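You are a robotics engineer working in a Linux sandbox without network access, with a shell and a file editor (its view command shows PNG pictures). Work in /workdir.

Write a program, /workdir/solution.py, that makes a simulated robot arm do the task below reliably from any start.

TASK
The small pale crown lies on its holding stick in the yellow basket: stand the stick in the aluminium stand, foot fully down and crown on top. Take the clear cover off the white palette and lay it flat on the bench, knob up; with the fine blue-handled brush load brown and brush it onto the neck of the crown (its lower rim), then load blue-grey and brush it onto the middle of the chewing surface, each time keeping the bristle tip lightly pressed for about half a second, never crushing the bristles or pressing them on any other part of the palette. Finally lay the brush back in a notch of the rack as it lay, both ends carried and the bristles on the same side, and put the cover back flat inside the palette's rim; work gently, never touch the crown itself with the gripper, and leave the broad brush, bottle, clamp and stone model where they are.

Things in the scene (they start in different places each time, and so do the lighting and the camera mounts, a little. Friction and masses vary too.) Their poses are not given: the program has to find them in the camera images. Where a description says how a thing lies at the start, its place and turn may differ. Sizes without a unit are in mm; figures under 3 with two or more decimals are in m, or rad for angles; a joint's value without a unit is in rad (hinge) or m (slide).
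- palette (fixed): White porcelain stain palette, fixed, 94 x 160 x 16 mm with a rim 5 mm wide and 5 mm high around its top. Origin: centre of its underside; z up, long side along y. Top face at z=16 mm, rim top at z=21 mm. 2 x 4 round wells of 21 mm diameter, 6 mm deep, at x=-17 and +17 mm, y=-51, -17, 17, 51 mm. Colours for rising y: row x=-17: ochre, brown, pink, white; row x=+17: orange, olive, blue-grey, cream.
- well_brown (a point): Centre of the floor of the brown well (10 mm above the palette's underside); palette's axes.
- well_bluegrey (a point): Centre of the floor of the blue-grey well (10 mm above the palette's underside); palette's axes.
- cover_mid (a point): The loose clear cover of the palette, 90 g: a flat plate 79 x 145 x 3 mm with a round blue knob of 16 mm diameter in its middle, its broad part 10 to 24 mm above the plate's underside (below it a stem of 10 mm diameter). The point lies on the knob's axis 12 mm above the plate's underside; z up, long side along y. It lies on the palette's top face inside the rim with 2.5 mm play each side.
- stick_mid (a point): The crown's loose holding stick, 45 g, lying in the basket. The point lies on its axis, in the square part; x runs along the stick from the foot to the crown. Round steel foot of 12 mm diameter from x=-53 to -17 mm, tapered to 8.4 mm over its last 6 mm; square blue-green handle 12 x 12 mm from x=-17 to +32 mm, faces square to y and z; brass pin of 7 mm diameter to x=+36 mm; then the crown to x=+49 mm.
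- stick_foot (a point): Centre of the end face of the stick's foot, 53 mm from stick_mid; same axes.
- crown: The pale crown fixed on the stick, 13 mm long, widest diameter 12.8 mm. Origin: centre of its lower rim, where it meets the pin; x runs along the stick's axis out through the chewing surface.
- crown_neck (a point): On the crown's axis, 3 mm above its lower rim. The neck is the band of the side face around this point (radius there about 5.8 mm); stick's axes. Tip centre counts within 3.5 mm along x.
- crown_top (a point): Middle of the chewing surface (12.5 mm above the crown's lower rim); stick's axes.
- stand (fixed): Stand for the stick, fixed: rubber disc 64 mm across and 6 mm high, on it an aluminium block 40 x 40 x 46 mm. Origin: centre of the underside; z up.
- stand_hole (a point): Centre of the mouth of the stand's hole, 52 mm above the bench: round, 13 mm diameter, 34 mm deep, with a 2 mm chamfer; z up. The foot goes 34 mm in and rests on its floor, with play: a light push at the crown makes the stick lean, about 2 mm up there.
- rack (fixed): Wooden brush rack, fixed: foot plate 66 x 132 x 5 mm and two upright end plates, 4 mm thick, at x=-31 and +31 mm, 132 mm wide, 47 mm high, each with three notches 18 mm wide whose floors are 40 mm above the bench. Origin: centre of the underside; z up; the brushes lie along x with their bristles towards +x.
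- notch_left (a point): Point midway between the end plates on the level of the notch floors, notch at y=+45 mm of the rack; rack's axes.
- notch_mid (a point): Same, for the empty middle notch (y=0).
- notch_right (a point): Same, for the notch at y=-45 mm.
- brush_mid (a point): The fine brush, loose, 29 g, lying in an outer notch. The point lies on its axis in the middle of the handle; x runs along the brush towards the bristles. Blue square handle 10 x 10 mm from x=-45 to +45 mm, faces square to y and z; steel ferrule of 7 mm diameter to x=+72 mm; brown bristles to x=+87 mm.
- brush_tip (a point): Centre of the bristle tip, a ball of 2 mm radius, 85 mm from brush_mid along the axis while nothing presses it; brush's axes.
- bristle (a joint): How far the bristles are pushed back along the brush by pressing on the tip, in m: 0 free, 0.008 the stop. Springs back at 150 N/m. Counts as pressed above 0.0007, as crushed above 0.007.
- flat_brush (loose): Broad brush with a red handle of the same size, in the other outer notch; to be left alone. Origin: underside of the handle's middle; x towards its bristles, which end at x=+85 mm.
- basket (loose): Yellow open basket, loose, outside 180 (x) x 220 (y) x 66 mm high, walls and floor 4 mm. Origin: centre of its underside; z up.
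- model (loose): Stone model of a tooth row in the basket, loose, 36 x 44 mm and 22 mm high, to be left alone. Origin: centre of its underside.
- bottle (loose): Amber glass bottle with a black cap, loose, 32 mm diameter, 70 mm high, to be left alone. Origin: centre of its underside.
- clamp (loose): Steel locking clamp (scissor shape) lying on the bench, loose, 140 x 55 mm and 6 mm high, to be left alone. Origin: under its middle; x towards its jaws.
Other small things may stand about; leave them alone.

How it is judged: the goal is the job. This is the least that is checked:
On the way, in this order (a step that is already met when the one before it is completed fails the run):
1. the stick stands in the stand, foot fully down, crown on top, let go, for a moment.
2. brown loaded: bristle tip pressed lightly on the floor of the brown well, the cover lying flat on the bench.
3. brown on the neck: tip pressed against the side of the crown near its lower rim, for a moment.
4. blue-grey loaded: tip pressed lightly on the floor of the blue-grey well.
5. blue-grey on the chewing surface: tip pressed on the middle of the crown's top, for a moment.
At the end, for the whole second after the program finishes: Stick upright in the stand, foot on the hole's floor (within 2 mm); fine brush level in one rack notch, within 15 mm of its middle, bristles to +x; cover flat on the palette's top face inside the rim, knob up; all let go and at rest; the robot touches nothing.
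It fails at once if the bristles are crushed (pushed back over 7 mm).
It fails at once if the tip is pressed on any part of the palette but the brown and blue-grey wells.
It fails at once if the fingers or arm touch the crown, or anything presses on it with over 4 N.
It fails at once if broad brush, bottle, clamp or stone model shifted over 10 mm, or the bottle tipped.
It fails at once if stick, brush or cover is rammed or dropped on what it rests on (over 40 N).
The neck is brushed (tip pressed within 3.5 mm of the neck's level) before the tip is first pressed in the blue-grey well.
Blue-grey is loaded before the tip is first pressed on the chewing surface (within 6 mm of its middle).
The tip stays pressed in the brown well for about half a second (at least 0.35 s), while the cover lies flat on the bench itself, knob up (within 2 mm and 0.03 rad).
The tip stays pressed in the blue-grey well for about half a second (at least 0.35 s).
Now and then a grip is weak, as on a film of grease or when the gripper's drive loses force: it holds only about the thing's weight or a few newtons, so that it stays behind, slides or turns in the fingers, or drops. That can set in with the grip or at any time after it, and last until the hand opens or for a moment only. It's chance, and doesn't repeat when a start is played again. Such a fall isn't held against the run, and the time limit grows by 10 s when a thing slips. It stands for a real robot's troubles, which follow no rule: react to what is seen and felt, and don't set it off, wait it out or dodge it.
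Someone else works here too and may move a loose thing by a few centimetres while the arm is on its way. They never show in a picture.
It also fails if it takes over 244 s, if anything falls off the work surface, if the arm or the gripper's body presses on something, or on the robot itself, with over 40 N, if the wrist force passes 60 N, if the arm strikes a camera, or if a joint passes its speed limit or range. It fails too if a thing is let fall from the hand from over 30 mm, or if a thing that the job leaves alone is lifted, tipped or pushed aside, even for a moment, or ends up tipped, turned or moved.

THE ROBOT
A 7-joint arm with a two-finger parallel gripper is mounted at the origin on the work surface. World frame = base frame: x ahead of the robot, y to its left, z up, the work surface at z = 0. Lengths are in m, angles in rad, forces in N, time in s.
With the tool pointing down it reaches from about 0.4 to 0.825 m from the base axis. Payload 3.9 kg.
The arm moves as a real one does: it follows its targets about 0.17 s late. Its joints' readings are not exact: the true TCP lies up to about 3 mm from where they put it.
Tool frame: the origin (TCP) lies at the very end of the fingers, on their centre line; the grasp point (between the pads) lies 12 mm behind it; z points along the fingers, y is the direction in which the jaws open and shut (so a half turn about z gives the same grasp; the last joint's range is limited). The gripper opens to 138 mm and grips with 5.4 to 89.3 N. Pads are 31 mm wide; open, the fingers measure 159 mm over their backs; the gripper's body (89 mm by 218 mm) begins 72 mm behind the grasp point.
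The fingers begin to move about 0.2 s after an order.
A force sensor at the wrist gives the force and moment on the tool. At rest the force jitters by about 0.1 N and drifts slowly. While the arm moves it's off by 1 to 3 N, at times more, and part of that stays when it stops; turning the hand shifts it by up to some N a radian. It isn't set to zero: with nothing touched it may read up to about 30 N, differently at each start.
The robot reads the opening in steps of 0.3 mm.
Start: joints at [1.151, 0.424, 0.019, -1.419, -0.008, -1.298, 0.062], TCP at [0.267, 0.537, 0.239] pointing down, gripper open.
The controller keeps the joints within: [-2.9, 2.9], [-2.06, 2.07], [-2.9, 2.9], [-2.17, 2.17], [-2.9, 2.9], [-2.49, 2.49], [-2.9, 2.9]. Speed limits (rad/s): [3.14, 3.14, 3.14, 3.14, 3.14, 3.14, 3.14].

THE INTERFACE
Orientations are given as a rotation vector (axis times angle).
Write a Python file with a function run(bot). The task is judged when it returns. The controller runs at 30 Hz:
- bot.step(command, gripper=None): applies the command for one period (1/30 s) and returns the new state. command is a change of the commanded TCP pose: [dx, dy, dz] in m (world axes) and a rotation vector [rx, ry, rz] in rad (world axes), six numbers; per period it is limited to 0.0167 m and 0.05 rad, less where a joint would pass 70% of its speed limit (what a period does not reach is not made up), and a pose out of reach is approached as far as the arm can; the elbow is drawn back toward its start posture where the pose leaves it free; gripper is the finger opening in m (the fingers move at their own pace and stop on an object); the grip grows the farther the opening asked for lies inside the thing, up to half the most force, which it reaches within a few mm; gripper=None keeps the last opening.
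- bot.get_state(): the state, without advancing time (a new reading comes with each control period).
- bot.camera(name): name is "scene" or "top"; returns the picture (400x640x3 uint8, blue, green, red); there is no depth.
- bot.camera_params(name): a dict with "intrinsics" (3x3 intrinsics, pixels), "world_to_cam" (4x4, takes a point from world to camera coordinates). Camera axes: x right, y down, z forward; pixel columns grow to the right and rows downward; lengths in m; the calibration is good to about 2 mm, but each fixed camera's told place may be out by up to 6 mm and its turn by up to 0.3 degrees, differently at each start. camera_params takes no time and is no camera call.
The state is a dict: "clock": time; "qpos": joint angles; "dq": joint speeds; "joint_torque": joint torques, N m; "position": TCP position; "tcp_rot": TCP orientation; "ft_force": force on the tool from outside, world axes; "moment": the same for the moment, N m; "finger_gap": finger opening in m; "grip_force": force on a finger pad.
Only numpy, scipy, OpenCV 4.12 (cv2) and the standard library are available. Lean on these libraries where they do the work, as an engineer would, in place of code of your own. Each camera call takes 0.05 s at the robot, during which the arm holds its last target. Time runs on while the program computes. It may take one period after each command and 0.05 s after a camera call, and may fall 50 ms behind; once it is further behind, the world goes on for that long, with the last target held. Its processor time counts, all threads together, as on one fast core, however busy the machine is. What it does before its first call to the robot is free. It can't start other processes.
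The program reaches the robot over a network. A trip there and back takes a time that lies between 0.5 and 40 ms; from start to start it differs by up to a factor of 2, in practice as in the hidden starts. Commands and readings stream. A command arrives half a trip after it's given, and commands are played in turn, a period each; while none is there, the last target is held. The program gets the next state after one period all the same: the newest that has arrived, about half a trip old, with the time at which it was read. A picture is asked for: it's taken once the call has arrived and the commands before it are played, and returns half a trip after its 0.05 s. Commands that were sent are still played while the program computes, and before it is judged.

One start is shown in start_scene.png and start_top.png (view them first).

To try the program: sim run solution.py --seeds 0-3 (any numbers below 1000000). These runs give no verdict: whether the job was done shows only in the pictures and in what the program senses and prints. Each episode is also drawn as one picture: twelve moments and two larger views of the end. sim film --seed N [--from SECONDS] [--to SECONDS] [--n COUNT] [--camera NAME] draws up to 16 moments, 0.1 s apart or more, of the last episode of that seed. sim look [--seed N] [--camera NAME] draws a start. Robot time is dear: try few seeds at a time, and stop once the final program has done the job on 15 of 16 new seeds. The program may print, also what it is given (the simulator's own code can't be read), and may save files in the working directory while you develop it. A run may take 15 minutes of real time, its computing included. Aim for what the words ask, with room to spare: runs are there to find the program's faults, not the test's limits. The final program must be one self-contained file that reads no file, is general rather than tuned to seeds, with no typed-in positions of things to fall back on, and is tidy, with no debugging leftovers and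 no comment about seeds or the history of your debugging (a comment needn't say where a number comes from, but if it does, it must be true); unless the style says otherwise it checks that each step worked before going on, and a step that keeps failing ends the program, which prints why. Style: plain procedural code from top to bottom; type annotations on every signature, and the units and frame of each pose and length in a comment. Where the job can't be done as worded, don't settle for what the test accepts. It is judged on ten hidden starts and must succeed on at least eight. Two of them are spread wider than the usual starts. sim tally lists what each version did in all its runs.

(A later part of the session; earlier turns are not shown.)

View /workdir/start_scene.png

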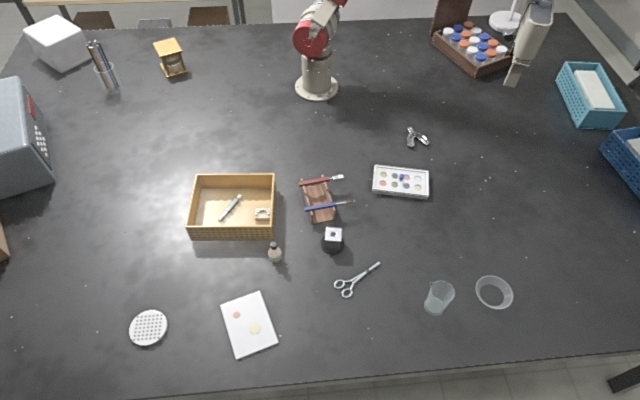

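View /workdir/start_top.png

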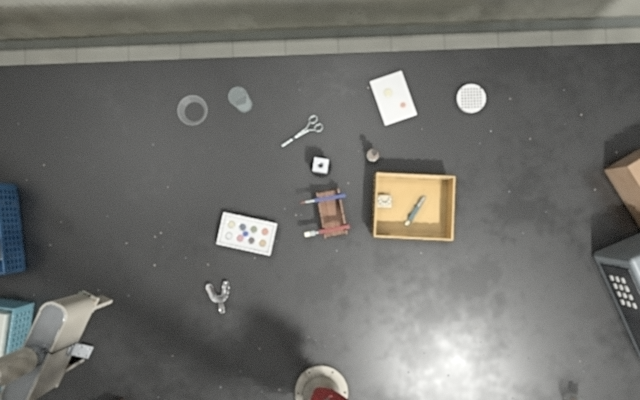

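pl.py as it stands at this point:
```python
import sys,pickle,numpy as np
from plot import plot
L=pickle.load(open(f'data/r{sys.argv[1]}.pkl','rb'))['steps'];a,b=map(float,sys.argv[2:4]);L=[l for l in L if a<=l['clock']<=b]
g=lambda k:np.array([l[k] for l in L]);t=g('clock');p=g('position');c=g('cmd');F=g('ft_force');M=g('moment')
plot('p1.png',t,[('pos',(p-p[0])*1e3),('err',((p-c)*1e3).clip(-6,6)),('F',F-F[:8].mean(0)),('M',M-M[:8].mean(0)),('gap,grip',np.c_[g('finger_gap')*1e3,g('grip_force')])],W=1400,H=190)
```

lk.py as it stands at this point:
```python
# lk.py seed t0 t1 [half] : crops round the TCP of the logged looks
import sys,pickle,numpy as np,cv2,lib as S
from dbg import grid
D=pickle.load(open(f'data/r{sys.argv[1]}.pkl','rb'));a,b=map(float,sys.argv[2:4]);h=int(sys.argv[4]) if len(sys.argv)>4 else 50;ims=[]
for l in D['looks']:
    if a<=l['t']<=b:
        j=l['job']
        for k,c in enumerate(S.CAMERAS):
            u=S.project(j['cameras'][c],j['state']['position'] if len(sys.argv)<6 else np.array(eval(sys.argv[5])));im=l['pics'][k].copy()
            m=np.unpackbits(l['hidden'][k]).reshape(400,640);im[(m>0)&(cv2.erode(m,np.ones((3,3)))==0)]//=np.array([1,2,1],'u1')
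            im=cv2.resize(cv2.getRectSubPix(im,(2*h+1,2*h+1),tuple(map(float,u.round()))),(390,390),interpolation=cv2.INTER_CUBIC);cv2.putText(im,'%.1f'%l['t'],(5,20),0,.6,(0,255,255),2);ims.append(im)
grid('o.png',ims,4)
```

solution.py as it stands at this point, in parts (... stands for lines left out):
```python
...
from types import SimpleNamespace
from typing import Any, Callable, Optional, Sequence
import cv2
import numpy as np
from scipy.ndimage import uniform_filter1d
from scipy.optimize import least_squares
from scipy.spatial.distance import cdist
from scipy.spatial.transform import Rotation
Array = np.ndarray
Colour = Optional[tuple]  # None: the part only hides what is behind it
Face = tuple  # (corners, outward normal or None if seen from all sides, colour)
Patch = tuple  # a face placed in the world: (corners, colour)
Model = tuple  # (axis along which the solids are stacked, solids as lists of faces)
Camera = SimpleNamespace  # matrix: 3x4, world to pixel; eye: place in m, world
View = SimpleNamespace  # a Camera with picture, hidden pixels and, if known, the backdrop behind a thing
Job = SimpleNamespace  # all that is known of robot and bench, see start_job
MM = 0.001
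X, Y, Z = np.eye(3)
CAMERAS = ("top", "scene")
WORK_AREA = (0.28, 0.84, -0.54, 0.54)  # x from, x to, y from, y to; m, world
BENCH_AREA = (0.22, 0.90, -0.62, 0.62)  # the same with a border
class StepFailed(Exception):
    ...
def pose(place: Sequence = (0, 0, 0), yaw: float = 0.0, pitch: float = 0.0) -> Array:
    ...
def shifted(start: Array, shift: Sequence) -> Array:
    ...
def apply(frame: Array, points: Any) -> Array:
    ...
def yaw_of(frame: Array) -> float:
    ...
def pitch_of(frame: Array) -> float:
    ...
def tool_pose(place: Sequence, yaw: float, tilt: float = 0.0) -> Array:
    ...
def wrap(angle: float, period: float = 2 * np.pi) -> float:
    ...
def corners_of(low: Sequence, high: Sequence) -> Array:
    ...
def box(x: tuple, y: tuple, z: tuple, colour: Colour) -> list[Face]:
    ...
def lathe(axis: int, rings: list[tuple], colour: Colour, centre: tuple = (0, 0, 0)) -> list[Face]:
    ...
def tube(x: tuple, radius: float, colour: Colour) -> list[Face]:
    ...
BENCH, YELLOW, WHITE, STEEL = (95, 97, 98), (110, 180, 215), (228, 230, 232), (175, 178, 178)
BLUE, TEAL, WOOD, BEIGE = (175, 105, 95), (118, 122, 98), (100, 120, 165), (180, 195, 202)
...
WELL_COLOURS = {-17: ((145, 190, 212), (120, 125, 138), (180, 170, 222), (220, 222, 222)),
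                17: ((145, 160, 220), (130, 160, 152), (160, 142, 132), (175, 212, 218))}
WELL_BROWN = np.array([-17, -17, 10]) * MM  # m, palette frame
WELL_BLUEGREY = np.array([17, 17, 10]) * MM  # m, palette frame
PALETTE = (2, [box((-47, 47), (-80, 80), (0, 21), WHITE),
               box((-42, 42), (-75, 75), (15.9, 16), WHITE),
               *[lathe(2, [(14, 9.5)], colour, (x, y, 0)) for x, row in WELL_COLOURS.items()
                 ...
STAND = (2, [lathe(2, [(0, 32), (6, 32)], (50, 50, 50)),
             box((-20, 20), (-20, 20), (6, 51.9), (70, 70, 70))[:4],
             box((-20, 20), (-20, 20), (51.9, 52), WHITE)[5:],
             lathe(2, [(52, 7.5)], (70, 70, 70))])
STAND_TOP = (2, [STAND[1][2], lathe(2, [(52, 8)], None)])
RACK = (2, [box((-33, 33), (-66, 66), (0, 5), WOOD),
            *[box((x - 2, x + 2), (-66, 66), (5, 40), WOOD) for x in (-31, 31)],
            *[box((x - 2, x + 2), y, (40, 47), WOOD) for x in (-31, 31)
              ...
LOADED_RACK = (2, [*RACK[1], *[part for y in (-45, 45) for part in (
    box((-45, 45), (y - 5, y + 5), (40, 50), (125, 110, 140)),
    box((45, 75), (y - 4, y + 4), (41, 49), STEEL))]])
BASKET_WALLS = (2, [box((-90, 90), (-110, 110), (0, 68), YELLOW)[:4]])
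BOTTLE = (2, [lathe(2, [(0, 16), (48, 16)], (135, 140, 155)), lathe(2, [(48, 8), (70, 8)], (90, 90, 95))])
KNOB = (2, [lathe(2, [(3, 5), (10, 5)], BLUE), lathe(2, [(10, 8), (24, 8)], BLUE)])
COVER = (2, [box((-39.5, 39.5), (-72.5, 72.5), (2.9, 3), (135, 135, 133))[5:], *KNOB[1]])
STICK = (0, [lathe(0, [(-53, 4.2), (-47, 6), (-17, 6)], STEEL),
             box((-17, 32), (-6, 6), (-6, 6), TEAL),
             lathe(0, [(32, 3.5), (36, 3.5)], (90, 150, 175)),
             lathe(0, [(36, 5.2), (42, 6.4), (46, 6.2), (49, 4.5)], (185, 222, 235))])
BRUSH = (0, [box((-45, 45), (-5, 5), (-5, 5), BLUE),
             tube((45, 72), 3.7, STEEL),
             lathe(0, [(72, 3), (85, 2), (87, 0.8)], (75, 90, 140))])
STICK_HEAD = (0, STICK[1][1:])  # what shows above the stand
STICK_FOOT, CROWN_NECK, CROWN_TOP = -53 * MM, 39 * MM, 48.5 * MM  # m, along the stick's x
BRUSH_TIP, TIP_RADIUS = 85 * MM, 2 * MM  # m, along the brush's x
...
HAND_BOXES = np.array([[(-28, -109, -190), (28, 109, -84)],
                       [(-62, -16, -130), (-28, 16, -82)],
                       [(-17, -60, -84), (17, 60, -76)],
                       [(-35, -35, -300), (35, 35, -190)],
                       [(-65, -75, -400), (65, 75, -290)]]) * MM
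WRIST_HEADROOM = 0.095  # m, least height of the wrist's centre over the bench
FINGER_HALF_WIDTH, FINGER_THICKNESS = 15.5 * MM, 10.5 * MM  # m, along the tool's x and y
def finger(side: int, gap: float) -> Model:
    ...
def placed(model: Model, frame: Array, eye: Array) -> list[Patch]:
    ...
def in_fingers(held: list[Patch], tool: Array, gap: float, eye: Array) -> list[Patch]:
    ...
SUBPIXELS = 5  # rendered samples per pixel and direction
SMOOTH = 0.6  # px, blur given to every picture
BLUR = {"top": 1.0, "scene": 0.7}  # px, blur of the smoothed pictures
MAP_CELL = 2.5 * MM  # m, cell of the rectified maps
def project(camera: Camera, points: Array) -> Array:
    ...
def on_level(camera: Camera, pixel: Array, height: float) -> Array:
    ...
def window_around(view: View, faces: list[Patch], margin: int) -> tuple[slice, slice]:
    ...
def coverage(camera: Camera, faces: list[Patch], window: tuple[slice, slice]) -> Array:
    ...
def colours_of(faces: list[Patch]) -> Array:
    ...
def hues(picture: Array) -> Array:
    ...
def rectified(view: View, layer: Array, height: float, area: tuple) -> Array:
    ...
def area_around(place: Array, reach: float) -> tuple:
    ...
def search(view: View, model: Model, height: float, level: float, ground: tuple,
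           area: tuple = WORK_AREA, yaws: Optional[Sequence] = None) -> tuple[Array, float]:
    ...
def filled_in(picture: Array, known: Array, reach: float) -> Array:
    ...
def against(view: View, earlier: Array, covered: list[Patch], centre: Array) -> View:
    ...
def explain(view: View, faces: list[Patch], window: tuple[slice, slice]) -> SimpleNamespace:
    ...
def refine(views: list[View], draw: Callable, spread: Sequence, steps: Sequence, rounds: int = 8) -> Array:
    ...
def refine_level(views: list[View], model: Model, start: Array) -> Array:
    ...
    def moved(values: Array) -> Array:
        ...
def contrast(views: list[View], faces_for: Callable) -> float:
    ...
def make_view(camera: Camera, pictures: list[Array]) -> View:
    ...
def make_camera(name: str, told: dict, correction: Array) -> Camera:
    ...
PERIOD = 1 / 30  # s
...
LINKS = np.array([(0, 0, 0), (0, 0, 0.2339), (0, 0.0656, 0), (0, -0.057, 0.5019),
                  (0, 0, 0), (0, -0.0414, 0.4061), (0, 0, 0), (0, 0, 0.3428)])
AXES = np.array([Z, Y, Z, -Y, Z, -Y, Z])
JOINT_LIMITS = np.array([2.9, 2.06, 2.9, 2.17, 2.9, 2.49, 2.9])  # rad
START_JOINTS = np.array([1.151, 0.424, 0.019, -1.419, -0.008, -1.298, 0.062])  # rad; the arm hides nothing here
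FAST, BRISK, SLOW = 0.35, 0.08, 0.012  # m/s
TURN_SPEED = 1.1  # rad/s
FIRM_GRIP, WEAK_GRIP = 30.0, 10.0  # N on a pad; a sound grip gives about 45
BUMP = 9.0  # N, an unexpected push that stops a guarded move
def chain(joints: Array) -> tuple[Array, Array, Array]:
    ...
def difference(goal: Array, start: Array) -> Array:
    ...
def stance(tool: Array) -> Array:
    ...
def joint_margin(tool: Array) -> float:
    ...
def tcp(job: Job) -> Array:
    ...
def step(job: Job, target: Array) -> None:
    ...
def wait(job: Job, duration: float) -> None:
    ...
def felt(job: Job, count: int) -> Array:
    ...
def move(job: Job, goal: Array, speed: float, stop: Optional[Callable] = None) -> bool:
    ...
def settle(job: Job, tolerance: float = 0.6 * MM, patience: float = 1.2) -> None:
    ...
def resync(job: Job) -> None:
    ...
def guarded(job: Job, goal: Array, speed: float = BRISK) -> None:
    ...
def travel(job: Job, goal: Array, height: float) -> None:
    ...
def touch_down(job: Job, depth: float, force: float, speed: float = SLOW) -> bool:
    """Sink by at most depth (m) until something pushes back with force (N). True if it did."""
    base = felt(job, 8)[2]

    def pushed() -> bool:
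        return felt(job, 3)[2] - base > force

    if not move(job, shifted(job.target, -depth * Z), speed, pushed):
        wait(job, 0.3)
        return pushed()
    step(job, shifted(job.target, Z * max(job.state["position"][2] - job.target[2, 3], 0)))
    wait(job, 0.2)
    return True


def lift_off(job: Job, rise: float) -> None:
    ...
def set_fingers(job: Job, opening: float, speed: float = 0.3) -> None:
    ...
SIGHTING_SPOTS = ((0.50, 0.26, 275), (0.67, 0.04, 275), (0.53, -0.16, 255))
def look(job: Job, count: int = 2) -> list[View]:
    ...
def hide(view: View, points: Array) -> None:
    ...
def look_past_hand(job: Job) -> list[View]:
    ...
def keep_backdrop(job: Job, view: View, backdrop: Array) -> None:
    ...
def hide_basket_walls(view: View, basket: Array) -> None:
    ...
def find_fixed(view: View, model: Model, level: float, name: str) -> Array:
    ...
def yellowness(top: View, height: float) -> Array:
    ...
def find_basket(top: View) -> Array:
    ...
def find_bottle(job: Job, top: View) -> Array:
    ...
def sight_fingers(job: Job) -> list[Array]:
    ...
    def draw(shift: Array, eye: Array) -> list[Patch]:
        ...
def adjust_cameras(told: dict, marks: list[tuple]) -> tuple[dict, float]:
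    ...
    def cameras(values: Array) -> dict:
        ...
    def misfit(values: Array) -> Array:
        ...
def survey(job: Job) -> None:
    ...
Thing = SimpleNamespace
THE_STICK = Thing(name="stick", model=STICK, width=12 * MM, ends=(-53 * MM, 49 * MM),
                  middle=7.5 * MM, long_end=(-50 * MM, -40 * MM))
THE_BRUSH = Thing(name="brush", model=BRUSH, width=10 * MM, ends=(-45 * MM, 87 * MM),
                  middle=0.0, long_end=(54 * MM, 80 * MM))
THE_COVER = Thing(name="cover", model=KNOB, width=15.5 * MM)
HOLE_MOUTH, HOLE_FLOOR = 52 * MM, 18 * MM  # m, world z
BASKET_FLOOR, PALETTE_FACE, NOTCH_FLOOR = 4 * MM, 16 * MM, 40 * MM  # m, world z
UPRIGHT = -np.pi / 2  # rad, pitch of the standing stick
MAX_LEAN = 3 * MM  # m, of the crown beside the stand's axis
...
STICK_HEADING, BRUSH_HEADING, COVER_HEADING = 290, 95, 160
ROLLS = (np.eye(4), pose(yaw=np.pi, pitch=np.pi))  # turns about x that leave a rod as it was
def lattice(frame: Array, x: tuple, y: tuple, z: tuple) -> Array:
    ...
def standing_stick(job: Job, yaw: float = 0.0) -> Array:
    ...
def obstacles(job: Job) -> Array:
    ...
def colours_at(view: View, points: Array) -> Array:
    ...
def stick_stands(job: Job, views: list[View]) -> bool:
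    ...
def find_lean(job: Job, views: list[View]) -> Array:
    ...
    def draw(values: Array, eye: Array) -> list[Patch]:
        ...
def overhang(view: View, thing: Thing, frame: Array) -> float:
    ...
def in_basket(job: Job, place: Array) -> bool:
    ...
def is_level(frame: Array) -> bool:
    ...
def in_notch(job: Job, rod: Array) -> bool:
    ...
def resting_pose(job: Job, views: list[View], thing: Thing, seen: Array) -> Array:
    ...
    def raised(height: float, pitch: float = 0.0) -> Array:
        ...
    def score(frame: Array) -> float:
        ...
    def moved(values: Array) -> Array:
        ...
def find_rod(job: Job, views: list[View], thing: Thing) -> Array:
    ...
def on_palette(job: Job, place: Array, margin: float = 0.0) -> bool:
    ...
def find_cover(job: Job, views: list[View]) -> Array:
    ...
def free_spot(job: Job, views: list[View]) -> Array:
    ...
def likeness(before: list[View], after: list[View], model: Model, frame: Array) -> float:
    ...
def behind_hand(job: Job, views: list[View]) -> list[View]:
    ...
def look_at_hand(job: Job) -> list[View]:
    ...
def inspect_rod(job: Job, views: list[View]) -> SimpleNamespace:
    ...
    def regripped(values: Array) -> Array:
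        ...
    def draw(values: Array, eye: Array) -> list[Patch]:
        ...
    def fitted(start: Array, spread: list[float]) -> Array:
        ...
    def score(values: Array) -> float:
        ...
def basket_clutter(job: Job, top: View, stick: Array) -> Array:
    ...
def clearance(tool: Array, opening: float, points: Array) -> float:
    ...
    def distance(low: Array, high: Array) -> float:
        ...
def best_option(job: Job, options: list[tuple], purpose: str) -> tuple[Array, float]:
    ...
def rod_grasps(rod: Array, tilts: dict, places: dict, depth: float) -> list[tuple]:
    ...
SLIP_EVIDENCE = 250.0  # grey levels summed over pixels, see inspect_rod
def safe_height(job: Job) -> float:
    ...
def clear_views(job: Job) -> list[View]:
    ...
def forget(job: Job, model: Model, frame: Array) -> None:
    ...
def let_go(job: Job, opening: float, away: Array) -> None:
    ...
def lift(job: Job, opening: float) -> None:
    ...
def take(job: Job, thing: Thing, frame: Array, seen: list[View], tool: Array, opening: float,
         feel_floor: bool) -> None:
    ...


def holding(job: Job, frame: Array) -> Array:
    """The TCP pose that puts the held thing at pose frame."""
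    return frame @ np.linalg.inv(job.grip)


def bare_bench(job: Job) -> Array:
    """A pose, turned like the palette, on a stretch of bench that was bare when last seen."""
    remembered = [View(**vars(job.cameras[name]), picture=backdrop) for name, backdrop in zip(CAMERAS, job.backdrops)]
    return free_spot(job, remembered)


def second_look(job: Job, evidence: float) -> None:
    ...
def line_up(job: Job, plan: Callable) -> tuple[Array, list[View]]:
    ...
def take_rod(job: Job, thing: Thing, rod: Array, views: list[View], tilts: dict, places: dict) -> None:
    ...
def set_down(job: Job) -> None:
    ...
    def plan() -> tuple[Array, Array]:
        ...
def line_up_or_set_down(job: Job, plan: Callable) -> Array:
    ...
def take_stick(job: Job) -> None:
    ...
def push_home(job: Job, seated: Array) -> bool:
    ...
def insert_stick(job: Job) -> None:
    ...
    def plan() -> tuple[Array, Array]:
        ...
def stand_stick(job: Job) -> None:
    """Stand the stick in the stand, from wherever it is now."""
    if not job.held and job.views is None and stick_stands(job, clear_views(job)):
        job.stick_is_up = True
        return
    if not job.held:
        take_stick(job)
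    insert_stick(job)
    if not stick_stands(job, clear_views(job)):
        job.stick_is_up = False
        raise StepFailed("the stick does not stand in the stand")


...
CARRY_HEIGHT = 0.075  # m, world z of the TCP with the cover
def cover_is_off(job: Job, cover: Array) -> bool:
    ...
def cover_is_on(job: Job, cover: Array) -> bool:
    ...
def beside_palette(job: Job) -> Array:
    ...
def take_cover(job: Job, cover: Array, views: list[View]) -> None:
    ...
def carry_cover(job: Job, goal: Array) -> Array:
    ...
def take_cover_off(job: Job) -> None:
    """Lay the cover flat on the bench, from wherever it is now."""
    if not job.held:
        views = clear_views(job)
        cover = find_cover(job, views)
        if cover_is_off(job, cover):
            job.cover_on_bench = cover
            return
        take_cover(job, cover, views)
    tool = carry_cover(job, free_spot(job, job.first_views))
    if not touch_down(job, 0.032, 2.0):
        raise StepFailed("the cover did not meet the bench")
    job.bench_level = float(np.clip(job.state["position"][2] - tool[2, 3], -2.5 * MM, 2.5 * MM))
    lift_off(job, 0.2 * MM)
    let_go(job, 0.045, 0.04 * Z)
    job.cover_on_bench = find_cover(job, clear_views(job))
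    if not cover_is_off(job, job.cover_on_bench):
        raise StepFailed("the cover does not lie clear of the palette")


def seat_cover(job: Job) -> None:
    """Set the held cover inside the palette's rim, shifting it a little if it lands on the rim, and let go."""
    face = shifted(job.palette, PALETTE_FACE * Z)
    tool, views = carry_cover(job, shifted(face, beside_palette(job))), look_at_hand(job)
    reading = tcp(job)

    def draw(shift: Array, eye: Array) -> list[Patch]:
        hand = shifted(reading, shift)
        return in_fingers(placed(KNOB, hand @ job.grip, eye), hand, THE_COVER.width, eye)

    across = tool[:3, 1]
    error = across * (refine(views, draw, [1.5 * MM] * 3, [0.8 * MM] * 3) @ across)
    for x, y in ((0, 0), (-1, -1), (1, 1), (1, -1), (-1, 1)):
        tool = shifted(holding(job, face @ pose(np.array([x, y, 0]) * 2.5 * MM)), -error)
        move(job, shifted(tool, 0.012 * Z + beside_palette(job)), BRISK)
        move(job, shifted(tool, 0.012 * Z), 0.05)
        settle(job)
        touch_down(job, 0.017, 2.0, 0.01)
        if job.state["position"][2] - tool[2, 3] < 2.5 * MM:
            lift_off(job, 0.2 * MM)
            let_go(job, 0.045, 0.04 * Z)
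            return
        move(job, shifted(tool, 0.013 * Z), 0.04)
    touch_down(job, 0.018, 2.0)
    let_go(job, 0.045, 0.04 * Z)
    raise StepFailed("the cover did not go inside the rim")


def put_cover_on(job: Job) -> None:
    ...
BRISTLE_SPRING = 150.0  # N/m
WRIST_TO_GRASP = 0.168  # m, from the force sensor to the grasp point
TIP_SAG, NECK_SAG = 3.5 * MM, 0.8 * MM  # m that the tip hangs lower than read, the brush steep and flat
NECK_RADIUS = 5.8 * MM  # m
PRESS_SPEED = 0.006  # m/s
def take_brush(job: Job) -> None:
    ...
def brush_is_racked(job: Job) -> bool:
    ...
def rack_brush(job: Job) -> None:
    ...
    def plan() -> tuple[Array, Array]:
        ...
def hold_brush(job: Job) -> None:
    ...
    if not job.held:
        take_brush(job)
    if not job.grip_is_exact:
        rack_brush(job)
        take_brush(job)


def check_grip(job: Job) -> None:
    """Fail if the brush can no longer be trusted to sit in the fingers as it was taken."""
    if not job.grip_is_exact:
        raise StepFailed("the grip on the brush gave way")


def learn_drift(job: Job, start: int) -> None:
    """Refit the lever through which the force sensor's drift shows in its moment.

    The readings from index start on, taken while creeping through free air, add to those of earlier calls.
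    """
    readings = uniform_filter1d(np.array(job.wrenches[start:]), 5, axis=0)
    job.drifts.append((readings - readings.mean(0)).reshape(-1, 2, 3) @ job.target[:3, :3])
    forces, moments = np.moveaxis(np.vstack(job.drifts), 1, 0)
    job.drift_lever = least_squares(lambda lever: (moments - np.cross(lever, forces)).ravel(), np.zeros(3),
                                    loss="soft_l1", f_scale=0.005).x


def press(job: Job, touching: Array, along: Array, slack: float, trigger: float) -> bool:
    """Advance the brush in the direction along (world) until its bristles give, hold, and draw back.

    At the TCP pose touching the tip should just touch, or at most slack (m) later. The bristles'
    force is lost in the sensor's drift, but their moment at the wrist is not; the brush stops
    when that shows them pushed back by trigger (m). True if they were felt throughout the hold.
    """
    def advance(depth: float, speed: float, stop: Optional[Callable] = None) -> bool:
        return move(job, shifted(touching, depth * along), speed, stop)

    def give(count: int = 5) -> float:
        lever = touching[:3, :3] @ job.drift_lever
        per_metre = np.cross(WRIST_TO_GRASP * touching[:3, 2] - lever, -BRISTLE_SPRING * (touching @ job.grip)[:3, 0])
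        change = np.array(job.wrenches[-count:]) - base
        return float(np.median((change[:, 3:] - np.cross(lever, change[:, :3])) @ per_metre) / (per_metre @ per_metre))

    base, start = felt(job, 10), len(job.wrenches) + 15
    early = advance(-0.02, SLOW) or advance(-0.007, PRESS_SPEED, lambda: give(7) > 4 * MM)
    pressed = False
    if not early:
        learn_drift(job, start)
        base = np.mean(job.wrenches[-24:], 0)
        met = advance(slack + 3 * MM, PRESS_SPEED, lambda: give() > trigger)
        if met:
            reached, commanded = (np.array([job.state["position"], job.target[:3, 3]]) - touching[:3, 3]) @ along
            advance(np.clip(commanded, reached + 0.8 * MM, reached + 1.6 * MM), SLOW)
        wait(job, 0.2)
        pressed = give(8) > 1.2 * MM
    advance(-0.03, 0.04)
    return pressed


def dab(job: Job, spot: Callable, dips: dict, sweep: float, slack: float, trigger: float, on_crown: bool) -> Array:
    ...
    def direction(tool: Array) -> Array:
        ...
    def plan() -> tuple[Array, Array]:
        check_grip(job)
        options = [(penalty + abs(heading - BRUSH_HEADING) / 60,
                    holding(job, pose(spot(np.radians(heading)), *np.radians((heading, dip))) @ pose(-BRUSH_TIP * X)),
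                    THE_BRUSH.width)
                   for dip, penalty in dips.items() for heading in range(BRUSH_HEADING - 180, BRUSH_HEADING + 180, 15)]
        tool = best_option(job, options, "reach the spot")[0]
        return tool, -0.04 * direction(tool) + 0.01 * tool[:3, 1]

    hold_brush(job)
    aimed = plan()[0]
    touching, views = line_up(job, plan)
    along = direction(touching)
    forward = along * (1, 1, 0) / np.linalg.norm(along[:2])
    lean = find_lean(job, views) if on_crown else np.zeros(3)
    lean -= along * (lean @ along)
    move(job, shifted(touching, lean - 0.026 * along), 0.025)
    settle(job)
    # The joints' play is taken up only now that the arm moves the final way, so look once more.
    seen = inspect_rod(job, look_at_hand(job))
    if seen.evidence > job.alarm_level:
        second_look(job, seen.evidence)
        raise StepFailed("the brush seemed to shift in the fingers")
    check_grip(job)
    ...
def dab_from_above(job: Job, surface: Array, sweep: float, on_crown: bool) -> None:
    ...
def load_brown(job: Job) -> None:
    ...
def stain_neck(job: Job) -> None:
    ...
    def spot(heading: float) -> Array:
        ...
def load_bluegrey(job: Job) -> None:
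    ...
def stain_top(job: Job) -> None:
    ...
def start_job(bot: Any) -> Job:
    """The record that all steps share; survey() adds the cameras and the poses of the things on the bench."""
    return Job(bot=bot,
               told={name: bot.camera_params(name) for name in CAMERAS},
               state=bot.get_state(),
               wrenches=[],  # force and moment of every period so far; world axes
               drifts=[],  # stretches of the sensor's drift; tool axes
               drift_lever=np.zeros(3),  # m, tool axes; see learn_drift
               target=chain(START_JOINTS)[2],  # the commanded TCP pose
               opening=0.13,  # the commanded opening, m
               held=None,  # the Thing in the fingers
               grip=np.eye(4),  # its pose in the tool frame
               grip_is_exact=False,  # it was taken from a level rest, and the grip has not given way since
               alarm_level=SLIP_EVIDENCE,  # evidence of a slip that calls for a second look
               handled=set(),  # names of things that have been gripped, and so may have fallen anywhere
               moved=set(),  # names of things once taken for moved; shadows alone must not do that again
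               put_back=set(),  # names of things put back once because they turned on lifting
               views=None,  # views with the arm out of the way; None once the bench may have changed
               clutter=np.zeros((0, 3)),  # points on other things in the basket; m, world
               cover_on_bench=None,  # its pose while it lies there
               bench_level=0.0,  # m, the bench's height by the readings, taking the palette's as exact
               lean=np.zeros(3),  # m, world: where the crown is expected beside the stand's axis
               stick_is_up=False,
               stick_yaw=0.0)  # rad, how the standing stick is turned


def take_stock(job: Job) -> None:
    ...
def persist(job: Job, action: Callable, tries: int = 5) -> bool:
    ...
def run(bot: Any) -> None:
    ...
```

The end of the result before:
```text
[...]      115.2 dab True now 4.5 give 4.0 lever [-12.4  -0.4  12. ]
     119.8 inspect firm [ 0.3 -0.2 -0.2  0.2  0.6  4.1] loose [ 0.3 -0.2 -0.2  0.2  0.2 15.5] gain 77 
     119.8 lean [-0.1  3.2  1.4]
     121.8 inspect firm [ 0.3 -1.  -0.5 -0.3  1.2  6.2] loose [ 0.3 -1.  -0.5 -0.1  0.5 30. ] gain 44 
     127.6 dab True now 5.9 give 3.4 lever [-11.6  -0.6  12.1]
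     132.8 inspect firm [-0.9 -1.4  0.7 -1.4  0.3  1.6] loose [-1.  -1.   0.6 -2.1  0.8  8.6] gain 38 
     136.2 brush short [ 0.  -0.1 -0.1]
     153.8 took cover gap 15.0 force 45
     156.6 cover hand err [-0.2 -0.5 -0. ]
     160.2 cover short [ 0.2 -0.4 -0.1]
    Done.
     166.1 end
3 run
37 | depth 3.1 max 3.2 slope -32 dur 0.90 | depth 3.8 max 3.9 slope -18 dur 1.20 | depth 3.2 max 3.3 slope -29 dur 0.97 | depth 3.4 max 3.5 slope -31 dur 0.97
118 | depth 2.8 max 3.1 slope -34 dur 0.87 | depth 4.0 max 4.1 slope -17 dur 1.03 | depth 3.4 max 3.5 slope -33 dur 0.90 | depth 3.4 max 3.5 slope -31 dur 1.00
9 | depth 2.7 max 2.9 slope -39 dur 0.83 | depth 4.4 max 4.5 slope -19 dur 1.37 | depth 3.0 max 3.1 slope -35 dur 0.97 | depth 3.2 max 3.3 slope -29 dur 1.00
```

```bash
cd /workdir && python3 pl.py 118 50 59; python3 lk.py 118 40 64 75 "(0.6,0.2,0)"
```

View /workdir/p1.png

View /workdir/o.png

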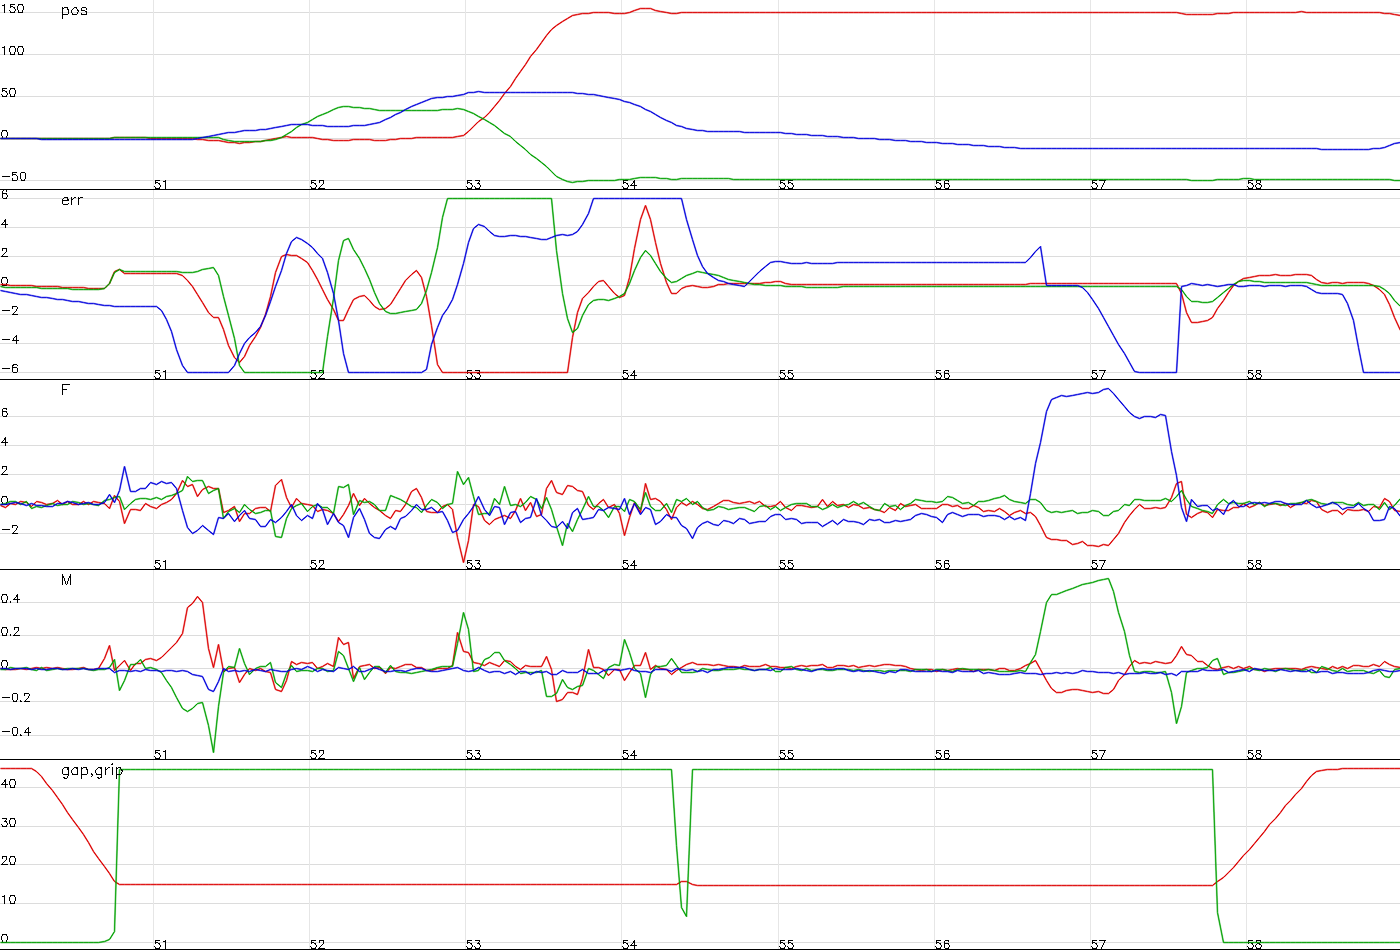

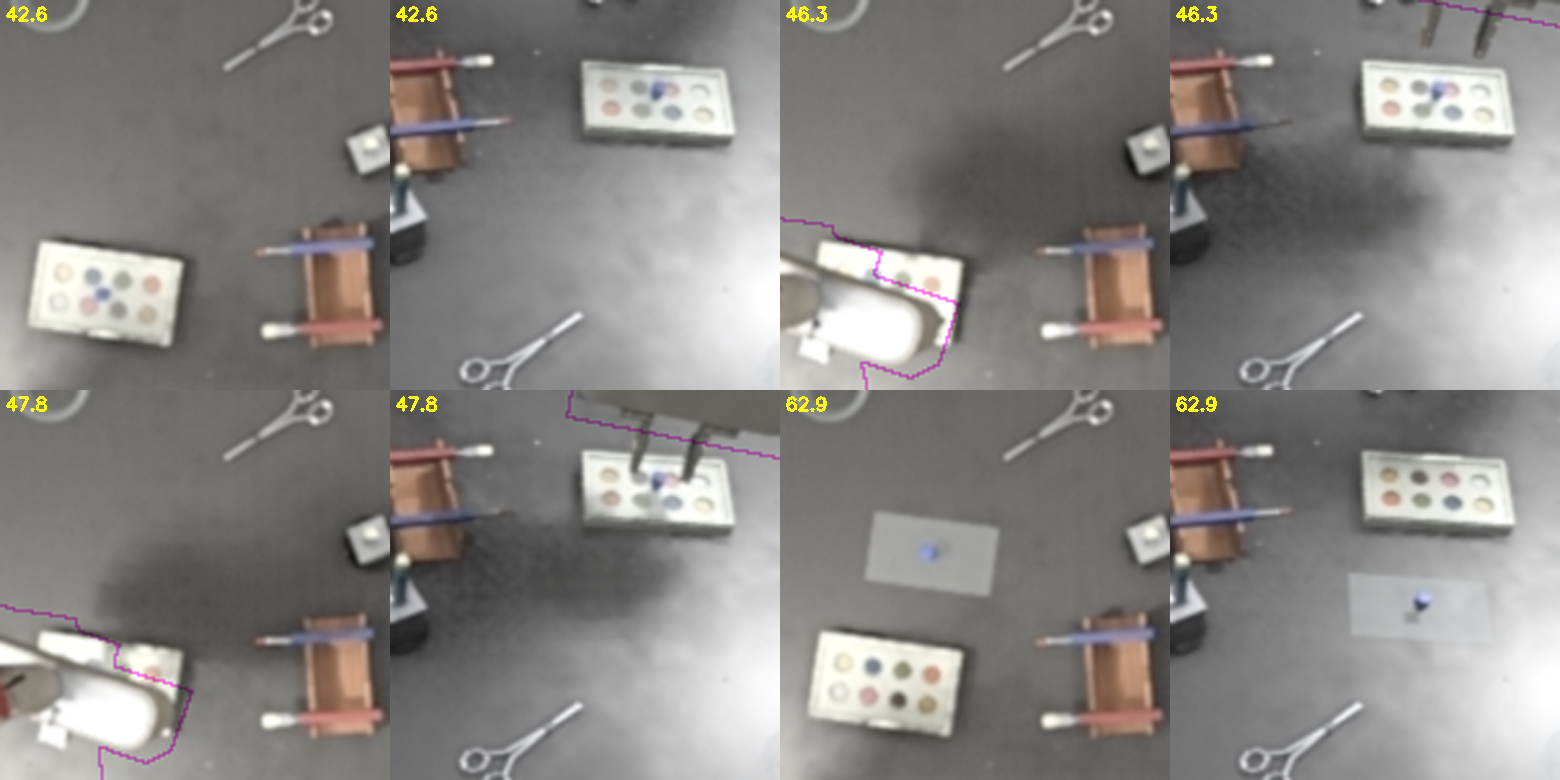

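```bash
cd /workdir && python3 - <<'P'
def rep(a,b,n=1):
    global s
    assert s.count(a)==n,(a,s.count(a))
    s=s.replace(a,b)
def cut(a,b):
    global s
    i=s.index(a);j=s.index(b,i);t=s[i:j];s=s[:i]+s[j:];return t
s=open('p3_task.py').read()
cut("    job.bench_level = float","    lift_off(job, 0.2 * MM)\n    let_go(job, 0.045, 0.04 * Z)\n    job.cover_on")
rep("    tool = carry_cover(job, free_spot(job, job.first_views))","    carry_cover(job, free_spot(job, job.first_views))")
cut("               bench_level=0.0","               lean=np")
rep('''    if not job.held:
        take_cover_off(job)
        take_cover(job, shifted(job.cover_on_bench, job.bench_level * Z), clear_views(job))''','''    if not (job.held and job.grip_is_exact):
        take_cover_off(job)
        take_cover(job, job.cover_on_bench, clear_views(job))''')
rep('''        tool = shifted(holding(job, face @''','''        check_grip(job)
        tool = shifted(holding(job, face @''')
cut("def check_grip","def learn_drift")
rep("def bare_bench(",'''def check_grip(job: Job) -> None:
    """Fail if the held thing can no longer be trusted to sit in the fingers as it was taken."""
    if not job.grip_is_exact:
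        raise StepFailed(f"the grip on the {job.held.name} gave way")


def bare_bench(''')
rep('''        wait(job, 0.2)
        pressed = give(8) > 1.2 * MM''','''        wait(job, 0.1 if met else 0.3)
        pressed = give(6) > 1.2 * MM''')
rep("True if they were felt throughout the hold.","True if they were felt at the end of the hold.")
open('p3_task.py','w').write(s)
P
cat p1_vision.py p2_arm.py p3_task.py | grep -v '#DEV' > solution.py; awk 'length>120' solution.py; sed -n '/^def stand_stick/,$p' solution.py
```

```text
def stand_stick(job: Job) -> None:
    """Stand the stick in the stand, from wherever it is now."""
    if not job.held and job.views is None and stick_stands(job, clear_views(job)):
        job.stick_is_up = True
        return
    if not job.held:
        take_stick(job)
    insert_stick(job)
    if not stick_stands(job, clear_views(job)):
        job.stick_is_up = False
        raise StepFailed("the stick does not stand in the stand")


# ---------------------------------------------------------------- the cover

CARRY_HEIGHT = 0.075  # m, world z of the TCP with the cover


def cover_is_off(job: Job, cover: Array) -> bool:
    """Whether the cover at a pose lies wholly beside the palette."""
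    outline = lattice(cover, (-39, 39), (-72, 72), (0, 0))
    return not any(on_palette(job, point, 2 * MM) for point in outline[::2])


def cover_is_on(job: Job, cover: Array) -> bool:
    """Whether the knob of the cover at a pose is where the palette's rim would hold it."""
    return bool((np.abs(apply(np.linalg.inv(job.palette), cover[:3, 3])[:2]) < 6.5 * MM).all())


def beside_palette(job: Job) -> Array:
    """Shift (m, world) that gets the cover out from under brushes that may overhang the palette."""
    away = (job.palette - job.rack)[:3, 3]
    return 0.035 * away / np.linalg.norm(away)


def take_cover(job: Job, cover: Array, views: list[View]) -> None:
    """Take the cover, which the views show at a pose, by its knob."""
    job.cover_on_bench = None
    options = [(abs(yaw - COVER_HEADING) / 60, tool_pose(apply(cover, 8 * MM * Z), np.radians(yaw)), 0.045)
               for yaw in range(100, 290, 15)]
    take(job, THE_COVER, cover, views, *best_option(job, options, "take the cover"), False)
    if on_palette(job, cover[:3, 3]):
        move(job, shifted(job.target, beside_palette(job)), BRISK)


def carry_cover(job: Job, goal: Array) -> Array:
    """Carry the held cover to 25 mm above pose goal, low unless it passes the stick; returns goal's TCP pose."""
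    tool = holding(job, goal)
    way = np.linspace(job.target[:2, 3], tool[:2, 3], 20)
    passes = np.linalg.norm(way - job.stand[:2, 3], axis=1).min() < 0.115
    travel(job, shifted(tool, 0.025 * Z), safe_height(job) if passes else CARRY_HEIGHT)
    return tool


def take_cover_off(job: Job) -> None:
    """Lay the cover flat on the bench, from wherever it is now."""
    if not job.held:
        views = clear_views(job)
        cover = find_cover(job, views)
        if cover_is_off(job, cover):
            job.cover_on_bench = cover
            return
        take_cover(job, cover, views)
    carry_cover(job, free_spot(job, job.first_views))
    if not touch_down(job, 0.032, 2.0):
        raise StepFailed("the cover did not meet the bench")
    lift_off(job, 0.2 * MM)
    let_go(job, 0.045, 0.04 * Z)
    job.cover_on_bench = find_cover(job, clear_views(job))
    if not cover_is_off(job, job.cover_on_bench):
        raise StepFailed("the cover does not lie clear of the palette")


def seat_cover(job: Job) -> None:
    """Set the held cover inside the palette's rim, shifting it a little if it lands on the rim, and let go."""
    face = shifted(job.palette, PALETTE_FACE * Z)
    tool, views = carry_cover(job, shifted(face, beside_palette(job))), look_at_hand(job)
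    reading = tcp(job)

    def draw(shift: Array, eye: Array) -> list[Patch]:
        hand = shifted(reading, shift)
        return in_fingers(placed(KNOB, hand @ job.grip, eye), hand, THE_COVER.width, eye)

    across = tool[:3, 1]
    error = across * (refine(views, draw, [1.5 * MM] * 3, [0.8 * MM] * 3) @ across)
    for x, y in ((0, 0), (-1, -1), (1, 1), (1, -1), (-1, 1)):
        check_grip(job)
        tool = shifted(holding(job, face @ pose(np.array([x, y, 0]) * 2.5 * MM)), -error)
        move(job, shifted(tool, 0.012 * Z + beside_palette(job)), BRISK)
        move(job, shifted(tool, 0.012 * Z), 0.05)
        settle(job)
        touch_down(job, 0.017, 2.0, 0.01)
        if job.state["position"][2] - tool[2, 3] < 2.5 * MM:
            lift_off(job, 0.2 * MM)
            let_go(job, 0.045, 0.04 * Z)
            return
        move(job, shifted(tool, 0.013 * Z), 0.04)
    touch_down(job, 0.018, 2.0)
    let_go(job, 0.045, 0.04 * Z)
    raise StepFailed("the cover did not go inside the rim")


def put_cover_on(job: Job) -> None:
    """Put the cover back on the palette, by way of the bench, where its turn can be seen."""
    if not (job.held and job.grip_is_exact):
        take_cover_off(job)
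        take_cover(job, job.cover_on_bench, clear_views(job))
    seat_cover(job)
    if not cover_is_on(job, find_cover(job, clear_views(job))):
        raise StepFailed("the cover does not lie inside the rim")


# ---------------------------------------------------------------- the brush

BRISTLE_SPRING = 150.0  # N/m
WRIST_TO_GRASP = 0.168  # m, from the force sensor to the grasp point
TIP_SAG, NECK_SAG = 3.5 * MM, 0.8 * MM  # m that the tip hangs lower than read, the brush steep and flat
NECK_RADIUS = 5.8 * MM  # m
PRESS_SPEED = 0.006  # m/s


def take_brush(job: Job) -> None:
    """Take the fine brush by its handle, the fingers slanting towards the bristles."""
    views = clear_views(job)
    take_rod(job, THE_BRUSH, find_rod(job, views, THE_BRUSH), views,
             {40: (0, 1.5), 46: (0.1, 1.6), 33: (0.2, 1), 52: (0.4, 2), 58: (0.8, 2.5), 25: (0.6, 1),
              15: (1.3, 1), 7: (1.6, 1.2), 0: (1.9, 1.3), -8: (2.4, 1.7), -16: (3, 2.2)},
             {15: 0, 9: 0.1, 6: 0.2, 3: 0.3, -3: 0.6, -9: 1.0, -18: 1.5, 35: 1.5, -30: 2.0})


def brush_is_racked(job: Job) -> bool:
    """Whether the brush lies in a notch, near its middle, with the bristles towards the rack's +x."""
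    brush = find_rod(job, clear_views(job), THE_BRUSH)
    lying = np.linalg.inv(job.rack) @ brush
    return in_notch(job, brush) and abs(lying[0, 3]) < 12 * MM and lying[0, 0] > 0


def rack_brush(job: Job) -> None:
    """Lay the brush in a notch of the rack, from wherever it is now."""
    if not job.held:
        if brush_is_racked(job):
            return
        take_brush(job)

    def plan() -> tuple[Array, Array]:
        goals = [(penalty + abs(x) / 10, job.rack @ pose((x * MM, y, NOTCH_FLOOR + 5 * MM)))
                 for y, penalty in ((job.notch, 0.0), (0.0, 0.5)) for x in (0, -4, 4, -8, 8)]
        options = [(penalty, holding(job, goal @ roll), 0.026) for penalty, goal in goals for roll in ROLLS]
        return best_option(job, options, "lay the brush in the rack")[0], 0.045 * Z + 0.01 * X

    lying = line_up_or_set_down(job, plan)
    move(job, shifted(lying, 0.016 * Z), 0.04)
    settle(job)
    touch_down(job, 0.021, 1.5)
    if job.grip_is_exact and job.state["position"][2] - lying[2, 3] > 4 * MM:
        job.grip_is_exact = False
        move(job, shifted(lying, 0.04 * Z), 0.05)
        raise StepFailed("the brush did not go into the notch")
    lift_off(job, 0.2 * MM)
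    let_go(job, 0.026, 0.04 * Z)
    if not brush_is_racked(job):
        raise StepFailed("the brush does not lie in its notch")


def hold_brush(job: Job) -> None:
    """Have the brush in the fingers as taken from a level rest, the only grip known well enough to paint with."""
    if not job.held:
        take_brush(job)
    if not job.grip_is_exact:
        rack_brush(job)
        take_brush(job)


def learn_drift(job: Job, start: int) -> None:
    """Refit the lever through which the force sensor's drift shows in its moment.

    The readings from index start on, taken while creeping through free air, add to those of earlier calls.
    """
    readings = uniform_filter1d(np.array(job.wrenches[start:]), 5, axis=0)
    job.drifts.append((readings - readings.mean(0)).reshape(-1, 2, 3) @ job.target[:3, :3])
    forces, moments = np.moveaxis(np.vstack(job.drifts), 1, 0)
    job.drift_lever = least_squares(lambda lever: (moments - np.cross(lever, forces)).ravel(), np.zeros(3),
                                    loss="soft_l1", f_scale=0.005).x


def press(job: Job, touching: Array, along: Array, slack: float, trigger: float) -> bool:
    """Advance the brush in the direction along (world) until its bristles give, hold, and draw back.

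    At the TCP pose touching the tip should just touch, or at most slack (m) later. The bristles'
    force is lost in the sensor's drift, but their moment at the wrist is not; the brush stops
    when that shows them pushed back by trigger (m). True if they were felt at the end of the hold.
    """
    def advance(depth: float, speed: float, stop: Optional[Callable] = None) -> bool:
        return move(job, shifted(touching, depth * along), speed, stop)

    def give(count: int = 5) -> float:
        lever = touching[:3, :3] @ job.drift_lever
        per_metre = np.cross(WRIST_TO_GRASP * touching[:3, 2] - lever, -BRISTLE_SPRING * (touching @ job.grip)[:3, 0])
        change = np.array(job.wrenches[-count:]) - base
        return float(np.median((change[:, 3:] - np.cross(lever, change[:, :3])) @ per_metre) / (per_metre @ per_metre))

    base, start = felt(job, 10), len(job.wrenches) + 15
    early = advance(-0.02, SLOW) or advance(-0.007, PRESS_SPEED, lambda: give(7) > 4 * MM)
    pressed = False
    if not early:
        learn_drift(job, start)
        base = np.mean(job.wrenches[-24:], 0)
        met = advance(slack + 3 * MM, PRESS_SPEED, lambda: give() > trigger)
        if met:
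            reached, commanded = (np.array([job.state["position"], job.target[:3, 3]]) - touching[:3, 3]) @ along
            advance(np.clip(commanded, reached + 0.8 * MM, reached + 1.6 * MM), SLOW)
        wait(job, 0.1 if met else 0.3)
        pressed = give(6) > 1.2 * MM
    advance(-0.03, 0.04)
    return pressed


def dab(job: Job, spot: Callable, dips: dict, sweep: float, slack: float, trigger: float, on_crown: bool) -> Array:
    """Press the bristle tip lightly on a spot for about half a second; returns the direction it went in (world).

    spot(heading) is where the tip's centre is (m, world) when it just touches, for a brush
    pointing that way (rad). dips (degrees below level) map to their penalties. The brush
    advances sweep (rad) flatter than it points, so the tip strokes the surface and friction
    adds to the moment at the wrist. slack and trigger (m) are as for press.
    """
    def direction(tool: Array) -> Array:
        return (tool @ job.grip @ pose(pitch=-sweep))[:3, 0]

    def plan() -> tuple[Array, Array]:
        check_grip(job)
        options = [(penalty + abs(heading - BRUSH_HEADING) / 60,
                    holding(job, pose(spot(np.radians(heading)), *np.radians((heading, dip))) @ pose(-BRUSH_TIP * X)),
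                    THE_BRUSH.width)
                   for dip, penalty in dips.items() for heading in range(BRUSH_HEADING - 180, BRUSH_HEADING + 180, 15)]
        tool = best_option(job, options, "reach the spot")[0]
        return tool, -0.04 * direction(tool) + 0.01 * tool[:3, 1]

    hold_brush(job)
    aimed = plan()[0]
    touching, views = line_up(job, plan)
    along = direction(touching)
    forward = along * (1, 1, 0) / np.linalg.norm(along[:2])
    lean = find_lean(job, views) if on_crown else np.zeros(3)
    lean -= along * (lean @ along)
    move(job, shifted(touching, lean - 0.026 * along), 0.025)
    settle(job)
    # The joints' play is taken up only now that the arm moves the final way, so look once more.
    seen = inspect_rod(job, look_at_hand(job))
    if seen.evidence > job.alarm_level:
        second_look(job, seen.evidence)
        raise StepFailed("the brush seemed to shift in the fingers")
    check_grip(job)
    touching = shifted(touching, lean + forward * (((aimed - touching)[:3, 3] - seen.error) @ forward))
    wait(job, 0.3)
    if not press(job, touching, along, slack, trigger):
        raise StepFailed("the bristles were not felt where they should be")
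    return along


def dab_from_above(job: Job, surface: Array, sweep: float, on_crown: bool) -> None:
    """Press the tip down on a point (m, world) of a level surface; sweep as for dab."""
    dab(job, lambda heading: surface + (TIP_RADIUS + TIP_SAG) * Z, {84: 0, 75: 0.4, 65: 1.0},
        sweep, 3 * MM, 2.2 * MM, on_crown)


def load_brown(job: Job) -> None:
    """Press the tip on the floor of the brown well."""
    dab_from_above(job, apply(job.palette, WELL_BROWN), 0.15, False)


def stain_neck(job: Job) -> None:
    """Press the tip on the side of the crown, at its neck; the stick first leans away, and stays so."""
    def spot(heading: float) -> Array:
        centre = apply(standing_stick(job), CROWN_NECK * X) + NECK_SAG * Z
        return centre - (NECK_RADIUS + TIP_RADIUS) * pose(yaw=heading)[:3, 0]

    along = dab(job, spot, {14: 0, 25: 1.0}, 0.3, 4.5 * MM, 2.8 * MM, True)
    job.lean = MAX_LEAN * along * (1, 1, 0)


def load_bluegrey(job: Job) -> None:
    """Press the tip on the floor of the blue-grey well."""
    dab_from_above(job, apply(job.palette, WELL_BLUEGREY), 0.15, False)


def stain_top(job: Job) -> None:
    """Press the tip on the middle of the chewing surface."""
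    dab_from_above(job, apply(standing_stick(job), CROWN_TOP * X), 0.1, True)


# ---------------------------------------------------------------- the job

def start_job(bot: Any) -> Job:
    """The record that all steps share; survey() adds the cameras and the poses of the things on the bench."""
    return Job(bot=bot,
               told={name: bot.camera_params(name) for name in CAMERAS},
               state=bot.get_state(),
               wrenches=[],  # force and moment of every period so far; world axes
               drifts=[],  # stretches of the sensor's drift; tool axes
               drift_lever=np.zeros(3),  # m, tool axes; see learn_drift
               target=chain(START_JOINTS)[2],  # the commanded TCP pose
               opening=0.13,  # the commanded opening, m
               held=None,  # the Thing in the fingers
               grip=np.eye(4),  # its pose in the tool frame
               grip_is_exact=False,  # it was taken from a level rest, and the grip has not given way since
               alarm_level=SLIP_EVIDENCE,  # evidence of a slip that calls for a second look
               handled=set(),  # names of things that have been gripped, and so may have fallen anywhere
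               moved=set(),  # names of things once taken for moved; shadows alone must not do that again
               put_back=set(),  # names of things put back once because they turned on lifting
               views=None,  # views with the arm out of the way; None once the bench may have changed
               clutter=np.zeros((0, 3)),  # points on other things in the basket; m, world
               cover_on_bench=None,  # its pose while it lies there
               lean=np.zeros(3),  # m, world: where the crown is expected beside the stand's axis
               stick_is_up=False,
               stick_yaw=0.0)  # rad, how the standing stick is turned


def take_stock(job: Job) -> None:
    """Survey the bench, and note which way and in which notch the fine brush lies."""
    if job.wrenches:
        travel(job, chain(START_JOINTS)[2], safe_height(job))
    survey(job)
    brush = find_rod(job, job.views, THE_BRUSH)
    if brush[:3, 0] @ job.rack[:3, 0] < 0:
        job.rack = job.rack @ pose(yaw=np.pi)
    job.notch = 45 * MM * np.sign(apply(np.linalg.inv(job.rack), brush[:3, 3])[1])  # m, rack y


def persist(job: Job, action: Callable, tries: int = 5) -> bool:
    """Try a step until it works. False, with the reason printed, if it keeps failing."""
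    for left in reversed(range(tries)):
        try:
            action(job)
            return True
        except StepFailed as reason:
            print(f"{action.__name__}: {reason}; {'trying again' if left else 'giving up'}")
            job.views = None
    return False


def run(bot: Any) -> None:
    """Do the whole job, step by step."""
    job = start_job(bot)
    for action in (take_stock, stand_stick, take_cover_off, load_brown, stain_neck,
                   load_bluegrey, stain_top, rack_brush, put_cover_on):
        if not persist(job, action):
            return
    print("Done.")
```

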